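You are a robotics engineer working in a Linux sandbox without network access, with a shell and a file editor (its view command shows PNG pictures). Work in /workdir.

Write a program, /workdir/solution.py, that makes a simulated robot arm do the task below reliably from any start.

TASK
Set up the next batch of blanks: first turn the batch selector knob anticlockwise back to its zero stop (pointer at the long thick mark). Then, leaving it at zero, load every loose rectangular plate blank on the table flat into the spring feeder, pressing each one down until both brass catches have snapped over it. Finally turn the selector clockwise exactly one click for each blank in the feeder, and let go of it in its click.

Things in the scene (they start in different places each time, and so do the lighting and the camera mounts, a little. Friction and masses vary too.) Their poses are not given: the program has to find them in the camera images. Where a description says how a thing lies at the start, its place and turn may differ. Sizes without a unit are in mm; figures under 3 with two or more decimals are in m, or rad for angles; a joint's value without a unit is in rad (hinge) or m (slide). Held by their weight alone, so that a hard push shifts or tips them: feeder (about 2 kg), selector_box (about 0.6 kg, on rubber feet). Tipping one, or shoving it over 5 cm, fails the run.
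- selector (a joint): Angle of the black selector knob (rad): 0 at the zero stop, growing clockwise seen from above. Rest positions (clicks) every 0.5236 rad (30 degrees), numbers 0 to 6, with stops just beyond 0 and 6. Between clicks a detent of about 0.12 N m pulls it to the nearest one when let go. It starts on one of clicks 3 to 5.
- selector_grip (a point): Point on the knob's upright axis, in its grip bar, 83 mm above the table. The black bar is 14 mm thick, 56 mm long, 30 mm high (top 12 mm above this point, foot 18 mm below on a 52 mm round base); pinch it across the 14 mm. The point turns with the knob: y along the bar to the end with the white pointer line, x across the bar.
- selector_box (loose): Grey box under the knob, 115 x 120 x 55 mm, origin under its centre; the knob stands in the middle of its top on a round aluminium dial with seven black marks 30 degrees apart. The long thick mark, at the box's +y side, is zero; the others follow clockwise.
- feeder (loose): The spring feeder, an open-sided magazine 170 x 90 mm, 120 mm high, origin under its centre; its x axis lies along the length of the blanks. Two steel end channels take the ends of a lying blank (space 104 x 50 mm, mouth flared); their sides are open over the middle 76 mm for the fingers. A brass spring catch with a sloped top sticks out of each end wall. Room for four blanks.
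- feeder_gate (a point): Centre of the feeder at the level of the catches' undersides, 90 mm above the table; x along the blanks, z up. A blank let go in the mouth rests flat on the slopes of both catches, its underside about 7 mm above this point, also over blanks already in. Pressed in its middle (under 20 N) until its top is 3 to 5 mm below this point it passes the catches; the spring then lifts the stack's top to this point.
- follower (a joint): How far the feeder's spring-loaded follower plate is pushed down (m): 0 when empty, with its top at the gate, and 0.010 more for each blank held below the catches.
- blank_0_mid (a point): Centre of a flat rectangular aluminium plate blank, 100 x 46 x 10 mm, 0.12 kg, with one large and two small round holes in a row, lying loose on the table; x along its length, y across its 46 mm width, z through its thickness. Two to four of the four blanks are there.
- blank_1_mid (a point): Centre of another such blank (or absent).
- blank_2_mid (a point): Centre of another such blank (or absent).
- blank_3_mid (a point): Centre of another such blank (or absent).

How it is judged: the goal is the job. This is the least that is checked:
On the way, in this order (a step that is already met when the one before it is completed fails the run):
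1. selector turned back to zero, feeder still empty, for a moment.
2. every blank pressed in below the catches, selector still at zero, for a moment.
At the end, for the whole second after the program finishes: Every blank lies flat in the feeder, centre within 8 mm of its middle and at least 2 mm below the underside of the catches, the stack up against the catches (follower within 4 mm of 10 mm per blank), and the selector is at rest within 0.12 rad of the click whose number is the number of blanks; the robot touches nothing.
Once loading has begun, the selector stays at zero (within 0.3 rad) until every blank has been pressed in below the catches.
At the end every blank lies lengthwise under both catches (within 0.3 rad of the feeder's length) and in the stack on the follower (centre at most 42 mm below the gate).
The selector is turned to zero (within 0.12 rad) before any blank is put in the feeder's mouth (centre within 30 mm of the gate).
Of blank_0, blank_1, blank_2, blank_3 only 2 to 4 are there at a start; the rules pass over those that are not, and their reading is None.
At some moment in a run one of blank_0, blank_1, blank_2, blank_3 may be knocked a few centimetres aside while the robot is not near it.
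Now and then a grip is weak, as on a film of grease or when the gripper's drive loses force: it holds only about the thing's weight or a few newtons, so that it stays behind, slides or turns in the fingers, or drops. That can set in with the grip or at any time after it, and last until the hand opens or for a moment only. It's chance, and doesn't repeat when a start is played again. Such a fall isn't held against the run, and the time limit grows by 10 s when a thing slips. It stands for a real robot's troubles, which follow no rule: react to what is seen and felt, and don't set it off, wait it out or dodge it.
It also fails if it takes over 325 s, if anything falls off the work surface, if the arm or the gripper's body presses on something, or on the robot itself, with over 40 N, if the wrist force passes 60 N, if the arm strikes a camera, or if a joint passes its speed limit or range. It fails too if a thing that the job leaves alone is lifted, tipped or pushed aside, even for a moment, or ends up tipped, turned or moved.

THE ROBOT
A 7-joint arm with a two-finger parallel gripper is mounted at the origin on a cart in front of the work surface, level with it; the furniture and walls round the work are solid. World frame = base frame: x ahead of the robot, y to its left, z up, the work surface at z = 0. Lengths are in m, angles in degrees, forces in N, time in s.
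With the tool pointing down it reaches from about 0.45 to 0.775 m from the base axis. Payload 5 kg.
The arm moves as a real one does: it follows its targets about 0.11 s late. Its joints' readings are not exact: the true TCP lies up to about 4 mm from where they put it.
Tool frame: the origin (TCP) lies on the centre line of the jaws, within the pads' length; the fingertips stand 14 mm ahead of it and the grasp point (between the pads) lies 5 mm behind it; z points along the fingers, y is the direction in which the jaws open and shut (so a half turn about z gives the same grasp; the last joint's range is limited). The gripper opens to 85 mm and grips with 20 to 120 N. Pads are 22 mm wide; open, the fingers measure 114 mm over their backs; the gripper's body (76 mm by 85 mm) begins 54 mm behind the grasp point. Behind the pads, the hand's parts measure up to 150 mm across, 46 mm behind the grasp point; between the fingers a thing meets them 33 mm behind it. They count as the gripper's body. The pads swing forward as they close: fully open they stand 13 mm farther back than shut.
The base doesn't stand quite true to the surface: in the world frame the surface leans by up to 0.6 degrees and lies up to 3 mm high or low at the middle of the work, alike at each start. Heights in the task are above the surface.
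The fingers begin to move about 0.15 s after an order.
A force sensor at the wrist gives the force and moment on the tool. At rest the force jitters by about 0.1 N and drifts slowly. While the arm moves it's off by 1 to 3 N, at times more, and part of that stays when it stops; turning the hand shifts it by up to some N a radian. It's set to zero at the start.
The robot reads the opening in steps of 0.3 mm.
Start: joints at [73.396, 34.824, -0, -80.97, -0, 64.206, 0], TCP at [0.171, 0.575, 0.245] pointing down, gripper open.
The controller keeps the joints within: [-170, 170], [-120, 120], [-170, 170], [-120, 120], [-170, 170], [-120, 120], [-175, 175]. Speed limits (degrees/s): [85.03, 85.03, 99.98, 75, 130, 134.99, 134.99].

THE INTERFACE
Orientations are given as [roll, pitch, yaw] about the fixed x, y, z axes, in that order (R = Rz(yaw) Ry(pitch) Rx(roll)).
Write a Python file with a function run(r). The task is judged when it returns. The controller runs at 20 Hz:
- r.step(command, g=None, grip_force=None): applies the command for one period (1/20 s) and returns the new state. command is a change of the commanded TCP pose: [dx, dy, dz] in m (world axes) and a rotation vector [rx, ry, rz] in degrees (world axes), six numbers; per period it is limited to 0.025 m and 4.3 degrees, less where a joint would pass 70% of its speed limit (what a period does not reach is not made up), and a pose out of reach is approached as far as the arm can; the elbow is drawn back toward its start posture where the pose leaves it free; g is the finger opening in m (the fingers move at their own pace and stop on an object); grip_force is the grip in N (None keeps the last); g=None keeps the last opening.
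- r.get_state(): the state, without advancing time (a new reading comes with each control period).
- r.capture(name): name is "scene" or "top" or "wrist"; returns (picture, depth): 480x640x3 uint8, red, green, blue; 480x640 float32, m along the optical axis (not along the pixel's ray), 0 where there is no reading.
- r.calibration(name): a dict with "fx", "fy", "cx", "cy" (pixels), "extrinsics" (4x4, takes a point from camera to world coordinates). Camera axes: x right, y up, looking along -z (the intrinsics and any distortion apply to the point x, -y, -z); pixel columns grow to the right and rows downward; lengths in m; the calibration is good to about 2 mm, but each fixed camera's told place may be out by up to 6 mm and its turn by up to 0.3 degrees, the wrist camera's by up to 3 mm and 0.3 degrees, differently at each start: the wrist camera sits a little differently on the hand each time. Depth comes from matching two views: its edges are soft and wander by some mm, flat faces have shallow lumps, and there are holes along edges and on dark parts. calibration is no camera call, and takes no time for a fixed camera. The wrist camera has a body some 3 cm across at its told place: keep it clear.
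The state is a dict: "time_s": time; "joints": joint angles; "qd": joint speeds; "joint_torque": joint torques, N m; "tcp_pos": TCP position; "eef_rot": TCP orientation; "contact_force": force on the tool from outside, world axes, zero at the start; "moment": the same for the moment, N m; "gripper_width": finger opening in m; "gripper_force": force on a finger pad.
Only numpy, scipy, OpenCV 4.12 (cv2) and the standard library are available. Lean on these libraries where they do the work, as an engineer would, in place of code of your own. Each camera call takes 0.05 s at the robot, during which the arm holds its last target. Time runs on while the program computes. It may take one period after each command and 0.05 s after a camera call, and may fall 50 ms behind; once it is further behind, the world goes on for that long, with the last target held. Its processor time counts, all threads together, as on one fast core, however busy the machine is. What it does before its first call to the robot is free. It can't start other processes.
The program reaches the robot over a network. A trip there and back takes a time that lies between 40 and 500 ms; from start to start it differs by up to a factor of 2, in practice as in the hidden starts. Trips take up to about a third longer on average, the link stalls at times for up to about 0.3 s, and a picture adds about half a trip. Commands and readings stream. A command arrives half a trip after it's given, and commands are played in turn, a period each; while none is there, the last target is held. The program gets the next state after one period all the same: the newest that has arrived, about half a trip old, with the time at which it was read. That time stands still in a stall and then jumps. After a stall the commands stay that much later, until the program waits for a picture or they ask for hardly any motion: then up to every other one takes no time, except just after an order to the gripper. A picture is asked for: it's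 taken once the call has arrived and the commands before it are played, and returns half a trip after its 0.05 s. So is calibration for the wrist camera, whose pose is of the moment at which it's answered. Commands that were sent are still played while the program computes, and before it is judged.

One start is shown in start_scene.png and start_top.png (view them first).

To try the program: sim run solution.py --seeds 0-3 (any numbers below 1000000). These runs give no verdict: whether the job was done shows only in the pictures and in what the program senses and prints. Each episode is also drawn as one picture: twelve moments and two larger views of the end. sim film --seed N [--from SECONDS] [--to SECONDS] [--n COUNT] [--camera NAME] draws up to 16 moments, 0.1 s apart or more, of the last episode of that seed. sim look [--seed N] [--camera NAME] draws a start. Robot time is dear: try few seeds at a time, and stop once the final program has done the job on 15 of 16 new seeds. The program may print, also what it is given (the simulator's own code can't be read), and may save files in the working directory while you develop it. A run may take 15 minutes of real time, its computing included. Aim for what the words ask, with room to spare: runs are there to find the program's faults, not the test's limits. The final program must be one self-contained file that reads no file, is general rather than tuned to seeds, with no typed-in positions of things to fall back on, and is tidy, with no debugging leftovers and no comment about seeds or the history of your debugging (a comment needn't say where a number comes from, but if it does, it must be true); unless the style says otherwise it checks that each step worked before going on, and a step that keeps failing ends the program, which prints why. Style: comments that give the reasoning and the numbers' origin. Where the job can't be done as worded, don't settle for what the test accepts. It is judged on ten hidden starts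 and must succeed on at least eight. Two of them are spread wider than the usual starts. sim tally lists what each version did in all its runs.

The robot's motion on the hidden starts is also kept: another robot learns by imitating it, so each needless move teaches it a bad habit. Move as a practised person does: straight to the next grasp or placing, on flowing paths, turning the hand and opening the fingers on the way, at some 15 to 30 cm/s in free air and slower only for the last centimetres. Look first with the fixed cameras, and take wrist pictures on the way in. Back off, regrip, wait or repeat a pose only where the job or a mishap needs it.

View /workdir/start_scene.png

View /workdir/start_top.png

```bash
cd /workdir; ls -la; sim --help; sim run --help; sim look --help; sim film --help; nproc; python3 -c "import numpy, scipy, cv2; print(numpy.__version__, scipy.__version__, cv2.__version__)"; python3 -c "import matplotlib"
```

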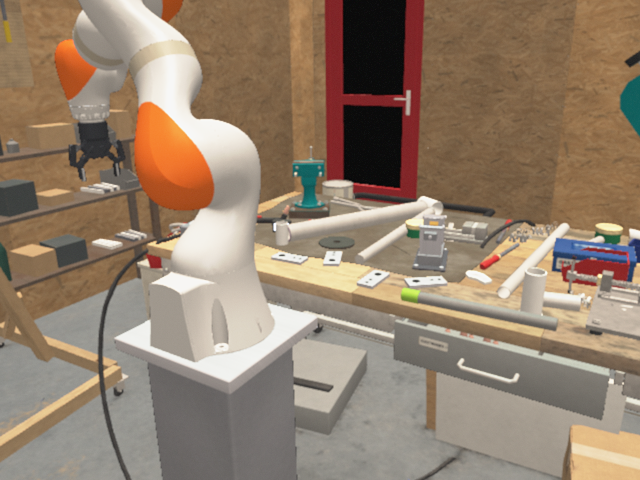

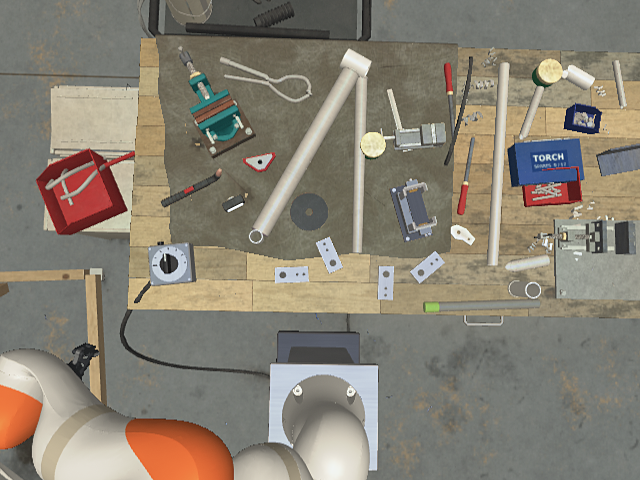

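```text
total 868
drwxr-xr-x  3 agent agent   4096 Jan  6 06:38 .
drwxr-xr-x 23 root  root    4096 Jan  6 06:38 ..
drwxr-xr-x  2 agent agent   4096 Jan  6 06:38 pics
-rw-r--r--  1 agent agent 430709 Jan  1  1970 start_scene.png
-rw-r--r--  1 agent agent 440277 Jan  1  1970 start_top.png
usage: sim [-h] {run,look,film,tally} ...

positional arguments:
  {run,look,film,tally}

options:
  -h, --help            show this help message and exit
usage: sim run [-h] [--seeds SEEDS] [--film] program

positional arguments:
  program

options:
  -h, --help     show this help message and exit
  --seeds SEEDS
  --film
usage: sim look [-h] [--seed SEED] [--camera CAMERA]

options:
  -h, --help       show this help message and exit
  --seed SEED
  --camera CAMERA
usage: sim film [-h] [--seed SEED] [--from START] [--to STOP] [--n N]
                [--camera CAMERA]

options:
  -h, --help       show this help message and exit
  --seed SEED
  --from START
  --to STOP
  --n N
  --camera CAMERA
4
2.3.5 1.16.1 4.12.0
Traceback (most recent call last):
  File "<string>", line 1, in <module>
    import matplotlib
ModuleNotFoundError: No module named 'matplotlib'
```

```bash
cd /workdir; mkdir -p data; cat > grab.py <<'E'
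import numpy as np, pickle, time, os
def run(r):
    s=r.get_state(); print(s)
    d={}
    for n in ("top","scene","wrist"):
        d[n]=(r.capture(n), r.calibration(n))
        print(n, d[n][1], r.get_state()['time_s'])
    d['s']=s
    k=len([f for f in os.listdir('data') if f.startswith('g')])
    pickle.dump(d,open('data/g%d_%d.pkl'%(k,int(time.time()*1000)%100000),'wb'))
E
time sim run grab.py --seeds 0-1; ls data pics; sim look --seed 2 --camera top; sim tally
```

```text
seed 0: ran (1.85 s)
  peaks (forces smoothed over 0.04 s; joint_speed as a share of its limit): {'wrist_N': 0.02, 'joint_speed': 0.0}
  printed:
    {'time_s': 0.0, 'joints': array([ 7.33941774e+01,  3.48234233e+01,  3.29494942e-03, -8.09697151e+01,
           -3.24226865e-06,  6.42011886e+01,  3.24224967e-03]), 'qd': array([-0.04499171, -0.02348123, -0.03677482, -0.0126489 ,  0.01856079,
            0.05759033,  0.0137299 ]), 'joint_torque': array([-4.60497108e-01, -5.85283986e+01, -6.29183370e-01,  2.38158867e+01,
           -6.56281812e-01,  2.06880650e-02,  2.88680207e-02]), 'tcp_pos': array([0.17144565, 0.57500185, 0.24533534]), 'eef_rot': array([-1.79998121e+02, -5.67289644e-03,  7.33936412e+01]), 'contact_force': array([0., 0., 0.]), 'moment': array([-0.00136607, -0.00088362, -0.00205479]), 'gripper_force': 0.0, 'gripper_width': 0.08552599999999999}
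    top {'fx': 474.75039898602944, 'fy': 474.75039898602944, 'cx': 316.4306314739946, 'cy': 239.90914868589098, 'extrinsics': array([[ 0.00267199,  0.99767232, -0.06813812,  0.43253564],
           [-0.99998452,  0.00233325, -0.00505058,  0.05735264],
           [-0.00487984,  0.06815056,  0.99766311,  1.39380991],
           [ 0.        ,  0.        ,  0.        ,  1.        ]])} 0.1083
    scene {'fx': 532.2242403319707, 'fy': 532.2242403319707, 'cx': 322.0432809285251, 'cy': 231.97298350542138, 'extrinsics': array([[ 0.51586641,  0.27108153, -0.81264793, -0.75433777],
           [-0.85574869,  0.1191037 , -0.50349626, -0.7457869 ],
           [-0.03969916,  0.95515921,  0.29341926,  0.53253939],
           [ 0.        ,  0.        ,  0.        ,  1.        ]])} 0.2417
    wrist {'fx': 503.5761103314531, 'fy': 503.5761103314531, 'cx': 325.8754671314735, 'cy': 240.18626302162107, 'extrinsics': array([[ 9.58035386e-01,  2.70815900e-01,  9.39518375e-02,
             1.96952638e-01],
           [-2.86649715e-01,  9.05542625e-01,  3.12769076e-01,
             6.55877509e-01],
           [-3.74554647e-04, -3.26575110e-01,  9.45171179e-01,
             3.74489440e-01],
           [ 0.00000000e+00,  0.00000000e+00,  0.00000000e+00,
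             1.00000000e+00]])} 0.525
seed 1: ran (1.7 s)
  peaks (forces smoothed over 0.04 s; joint_speed as a share of its limit): {'wrist_N': 0.02, 'joint_speed': 0.0}
  printed:
    {'time_s': 0.0, 'joints': array([ 7.33962629e+01,  3.48253345e+01,  3.86533118e-04, -8.09717910e+01,
            5.85886105e-04,  6.42067049e+01, -8.79895161e-04]), 'qd': array([-0.03809177, -0.00595787,  0.05324825,  0.02817078,  0.02448374,
            0.02177428,  0.02724813]), 'joint_torque': array([-4.56296878e-01, -5.84971449e+01, -6.14158576e-01,  2.38530908e+01,
           -6.28441411e-01,  3.26916763e-02,  2.83786718e-02]), 'tcp_pos': array([0.17143564, 0.5749548 , 0.24530227]), 'eef_rot': array([-1.79999252e+02,  3.83044699e-03,  7.33972052e+01]), 'contact_force': array([0., 0., 0.]), 'moment': array([ 0.00202768, -0.00463924,  0.00137257]), 'gripper_force': 0.0, 'gripper_width': 0.08552599999999999}
    top {'fx': 474.75039898602944, 'fy': 474.75039898602944, 'cx': 316.4306314739946, 'cy': 239.90914868589098, 'extrinsics': array([[-1.92845254e-02,  9.98864515e-01, -4.35635976e-02,
             4.32285721e-01],
           [-9.99813751e-01, -1.92991286e-02,  8.53697679e-05,
             4.66912208e-02],
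           [-7.55466639e-04,  4.35571302e-02,  9.99050652e-01,
             1.38925858e+00],
           [ 0.00000000e+00,  0.00000000e+00,  0.00000000e+00,
             1.00000000e+00]])} 0.1
    scene {'fx': 532.2242403319707, 'fy': 532.2242403319707, 'cx': 322.0432809285251, 'cy': 231.97298350542138, 'extrinsics': array([[ 0.52367053,  0.2562096 , -0.81248128, -0.73815114],
           [-0.85182592,  0.14323391, -0.50386173, -0.72741938],
           [-0.01271934,  0.95595015,  0.29325335,  0.53523356],
           [ 0.        ,  0.        ,  0.        ,  1.        ]])} 0.225
    wrist {'fx': 503.5761103314531, 'fy': 503.5761103314531, 'cx': 325.8754671314735, 'cy': 240.18626302162107, 'extrinsics': array([[ 9.58035401e-01,  2.70815844e-01,  9.39518407e-02,
             1.96954160e-01],
           [-2.86649663e-01,  9.05542562e-01,  3.12769308e-01,
             6.55876588e-01],
           [-3.74506482e-04, -3.26575333e-01,  9.45171102e-01,
             3.74486364e-01],
           [ 0.00000000e+00,  0.00000000e+00,  0.00000000e+00,
             1.00000000e+00]])} 0.375
2 run
data:
g0_60026.pkl
g1_60508.pkl

pics:
picture: /workdir/pics/look_1.png
version 1, grab.py: 2 runs, on seeds 0-1; peak wrist force 0 N, highest fall 0 mm, largest shift of a thing to be left alone 0 mm
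The program as it stands hasn't run.

real	0m8.322s
user	0m0.026s
sys	0m0.012s
```

```bash
cd /workdir; for s in 3 4 5 6 7; do sim look --seed $s --camera top; done; sim look --seed 3 --camera wrist; ls pics; python3 -c "
import cv2,glob,numpy as np
fs=sorted(glob.glob('pics/look*'));print(fs)
im=[cv2.imread(f) for f in fs];print([i.shape for i in im])
cv2.imwrite('m.png',np.vstack([np.hstack(im[0:2]),np.hstack(im[2:4]),np.hstack(im[4:6])]))"
```

View /workdir/m.png

```text
picture: /workdir/pics/look_2.png
picture: /workdir/pics/look_3.png
picture: /workdir/pics/look_4.png
picture: /workdir/pics/look_5.png
picture: /workdir/pics/look_6.png
picture: /workdir/pics/look_7.png
look_1.png
look_2.png
look_3.png
look_4.png
look_5.png
look_6.png
look_7.png
['pics/look_1.png', 'pics/look_2.png', 'pics/look_3.png', 'pics/look_4.png', 'pics/look_5.png', 'pics/look_6.png', 'pics/look_7.png']
[(480, 640, 3), (480, 640, 3), (480, 640, 3), (480, 640, 3), (480, 640, 3), (480, 640, 3), (480, 640, 3)]
```

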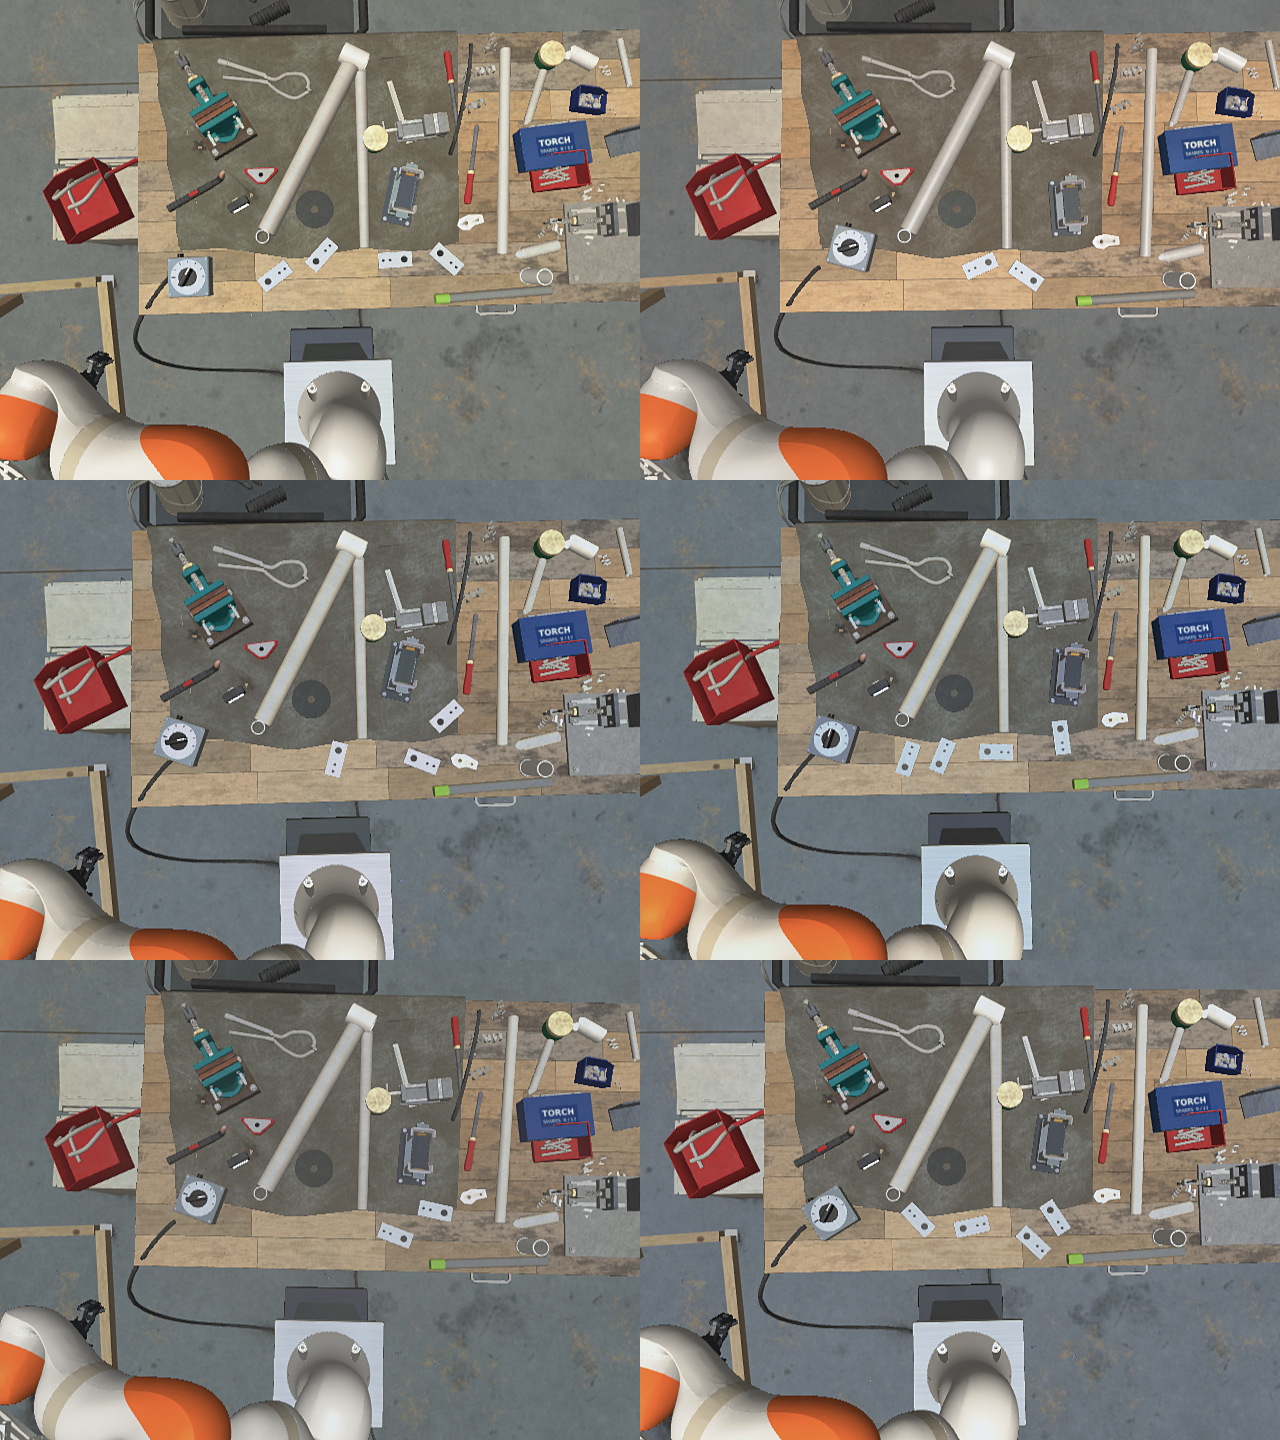

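```bash
cd /workdir; cat > u.py <<'E'
import numpy as np, cv2, pickle, glob
def cloud(dep,c):
    v,u=np.mgrid[0:480,0:640]
    P=np.stack([(u-c['cx'])/c['fx']*dep,-(v-c['cy'])/c['fy']*dep,-dep],-1)
    E=c['extrinsics'];return P@E[:3,:3].T+E[:3,3]
def hm(W,dep,lo,hi):
    h=cv2.applyColorMap(np.clip((W[...,2]-lo)/(hi-lo)*255,0,255).astype(np.uint8),cv2.COLORMAP_TURBO);h[dep==0]=0;return h
E
python3 -c "
from u import *
d=pickle.load(open(sorted(glob.glob('data/g*'))[0],'rb'))
(im,dep),c=d['top'];W=cloud(dep,c)
f=lambda a:cv2.resize(a[160:320,130:500],None,fx=4,fy=4,interpolation=cv2.INTER_NEAREST)
cv2.imwrite('m.png',np.vstack([f(im[...,::-1]),f(hm(W,dep,-.01,.03)),f(hm(W,dep,-.01,.13))]))
for p in [(171,264),(292,274),(413,210),(427,266),(357,240),(257,237)]: print(p,W[p[1],p[0]])
"
```

View /workdir/m.png

View /workdir/pics/look_7.png

```text
(171, 264) [0.43066645 0.45586562 0.05579884]
(292, 274) [ 0.39459959  0.11985805 -0.00073627]
(413, 210) [ 0.57302396 -0.23414847  0.02198485]
(427, 266) [ 0.41022522 -0.27661215 -0.0072626 ]
(357, 240) [ 0.48961044 -0.07080332  0.01657674]
(257, 237) [0.50376528 0.21813186 0.01904848]
```

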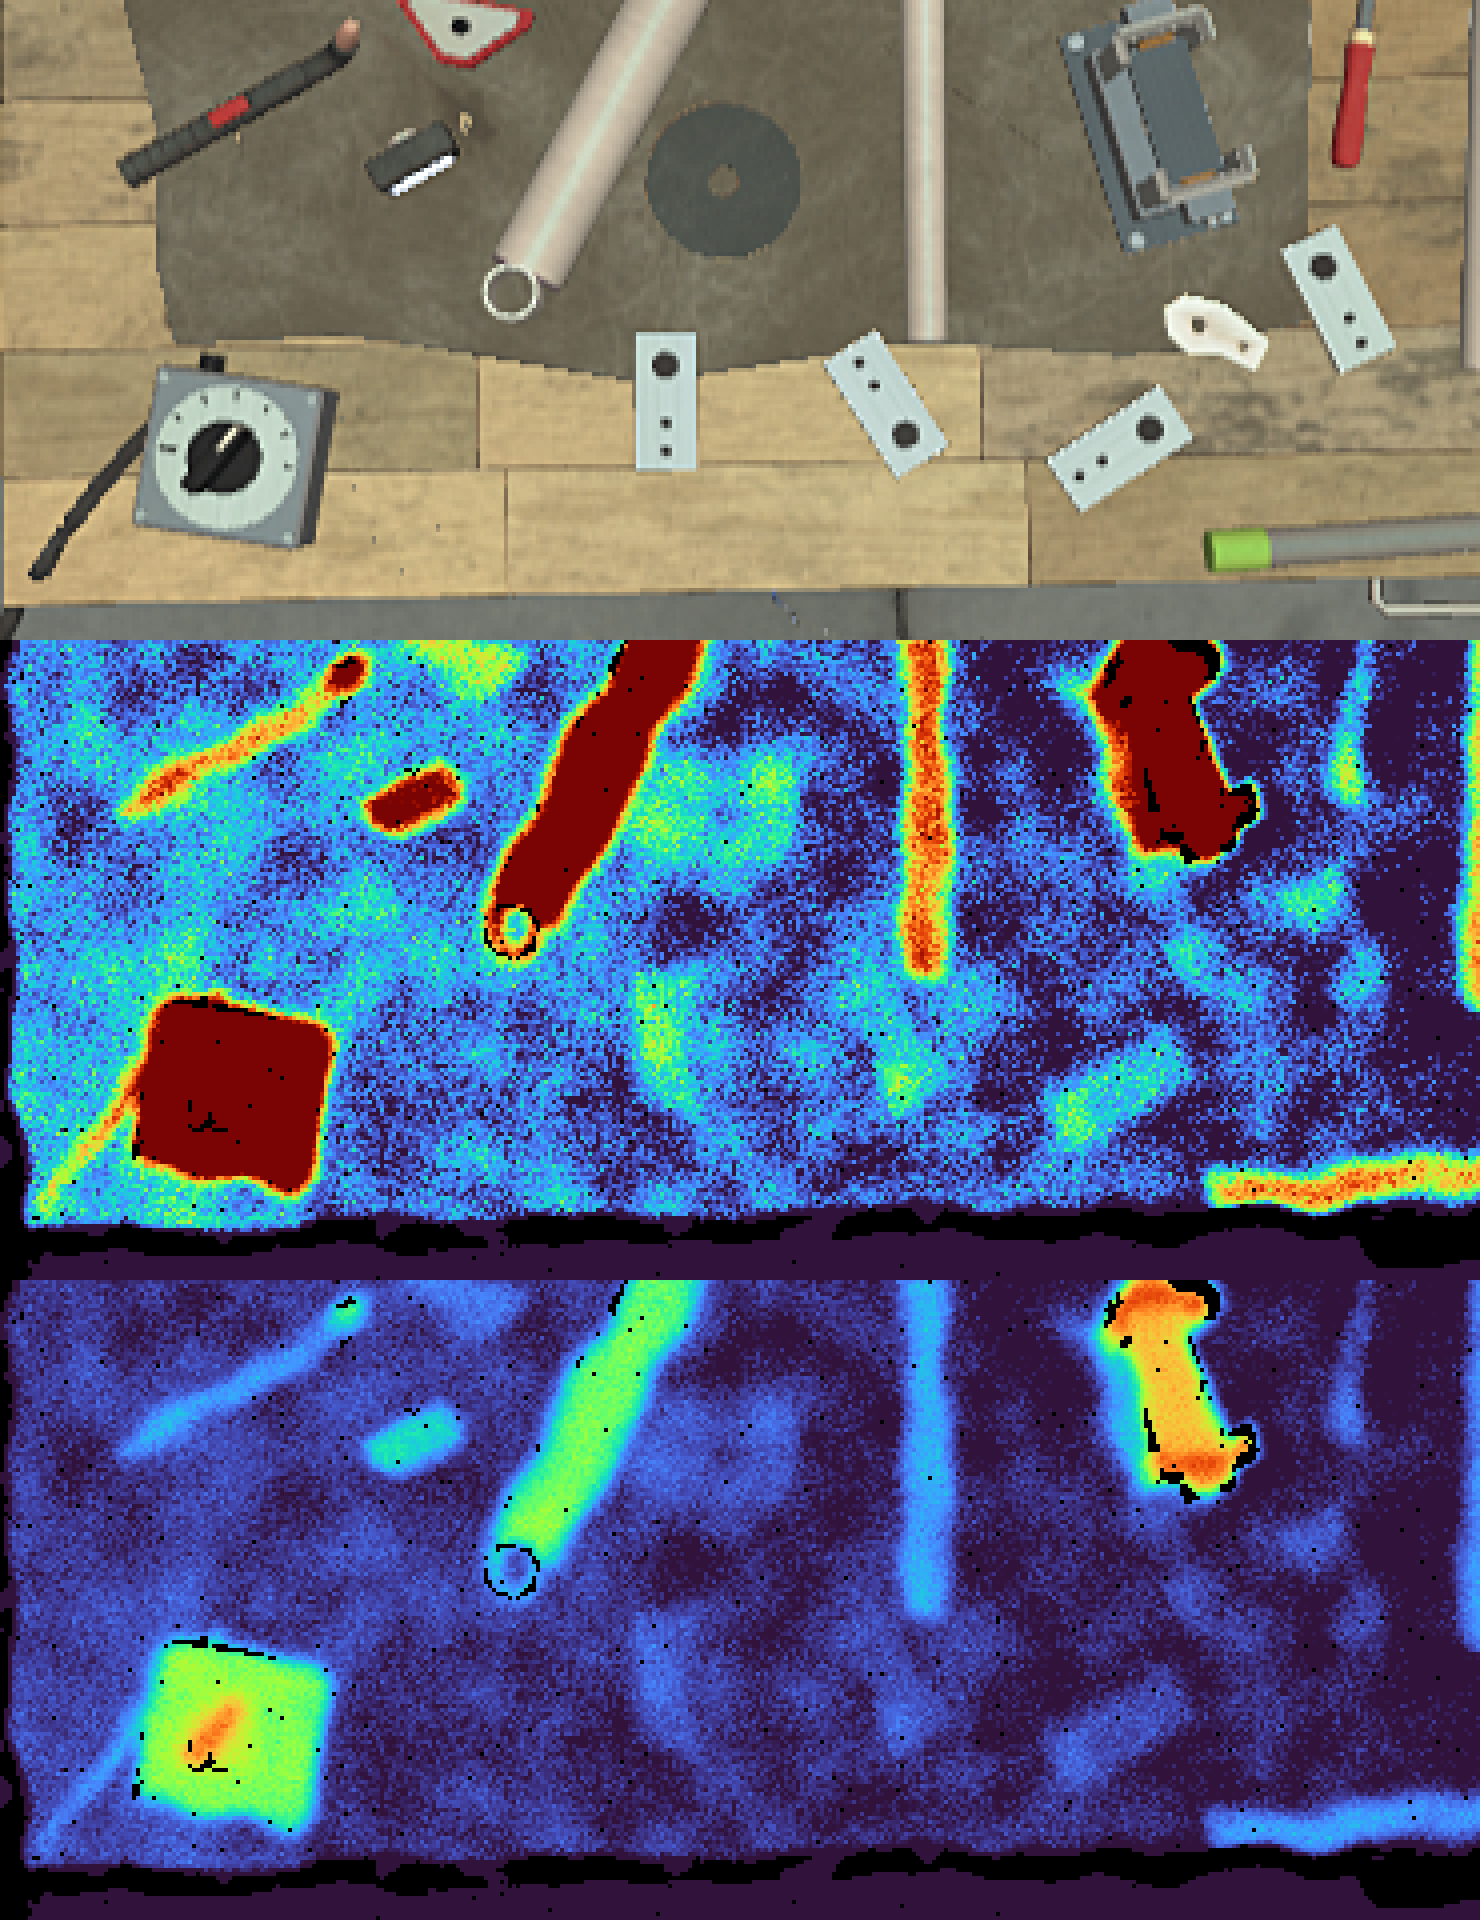

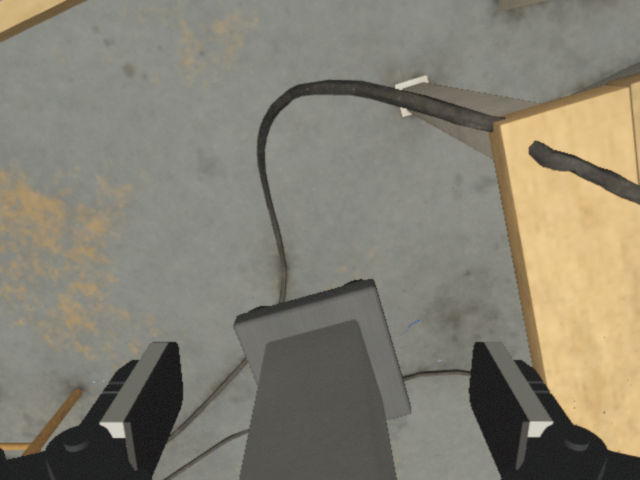

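```bash
cd /workdir; python3 -c "
from u import *
d=pickle.load(open(sorted(glob.glob('data/g*'))[0],'rb'))
(im,dep),c=d['top']
def onp(u,v,z):
    E=c['extrinsics'];r=E[:3,:3]@np.array([(u-c['cx'])/c['fx'],-(v-c['cy'])/c['fy'],-1]);return E[:3,3]+r*(z-E[2,3])/r[2]
for p,z in [((225,457),.055),((666,400),.01),((885,404),.01),((1120,448),.01),((1338,298),.01),((1158,40),.09),((1197,178),.09)]: print(onp(130+p[0]/4,160+p[1]/4,z))
"
cat > ex1.py <<'E'
import numpy as np, pickle
from scipy.spatial.transform import Rotation as R
def run(r):
    s=r.get_state(); cur=np.r_[s['tcp_pos'],s['eef_rot'][2]]; log=[]; pics=[]
    def go(p,g=None,v=.2):
        nonlocal cur
        p=np.array(p,float);d=p-cur
        T=max(np.linalg.norm(d[:3])/v*1.6,abs(d[3])/45*1.1,.5);n=int(T*20)+1;a=cur.copy()
        for i in range(1,n+1):
            t=i/n;q=a+d*(3*t*t-2*t**3);e=q-cur;cur=q
            log.append((cur.copy(),r.step([*e[:3],0,0,e[3]],g)))
    def pic(n,wait=4):
        for i in range(wait): log.append((cur.copy(),r.step([0]*6)))
        im=r.capture('wrist');s=r.get_state();c=r.calibration('wrist')
        pics.append((n,im,c,s));print(n,cur.round(4),s['tcp_pos'].round(4),s['eef_rot'].round(2),s['joints'].round(1),s['contact_force'].round(1),s['time_s'],s['gripper_width'])
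    pic('start')
    go([.435,.455,.2,40]);pic('sel0')
    go([.435,.455,.2,-40],.045);pic('sel1')
    go([.435,.455,.15,-40]);pic('sel2')
    go([.435,.455,.2,100]);pic('sel3')
    go([.44,.105,.15,0],.062);pic('b0')
    go([.44,.105,.08,0]);pic('b1')
    go([.44,.105,.12,120]);pic('b2')
    go([.5,-.2,.24,16],.046);pic('f0')
    go([.59,-.25,.24,16]);pic('f1')
    go([.59,-.25,.18,16],0);pic('f2')
    go([.59,-.25,.22,-74],.085);pic('f3')
    go([.59,-.25,.22,-164]);pic('f4')
    pickle.dump((pics,log),open('data/ex1.pkl','wb'))
E
```

```text
[0.40112511 0.41350544 0.055     ]
[0.43518308 0.10554146 0.01      ]
[ 0.42921942 -0.05327931  0.01      ]
[ 0.39408536 -0.22283923  0.01      ]
[ 0.49985419 -0.38434665  0.01      ]
[ 0.67630774 -0.24120408  0.09      ]
[ 0.58032166 -0.26524082  0.09      ]
```

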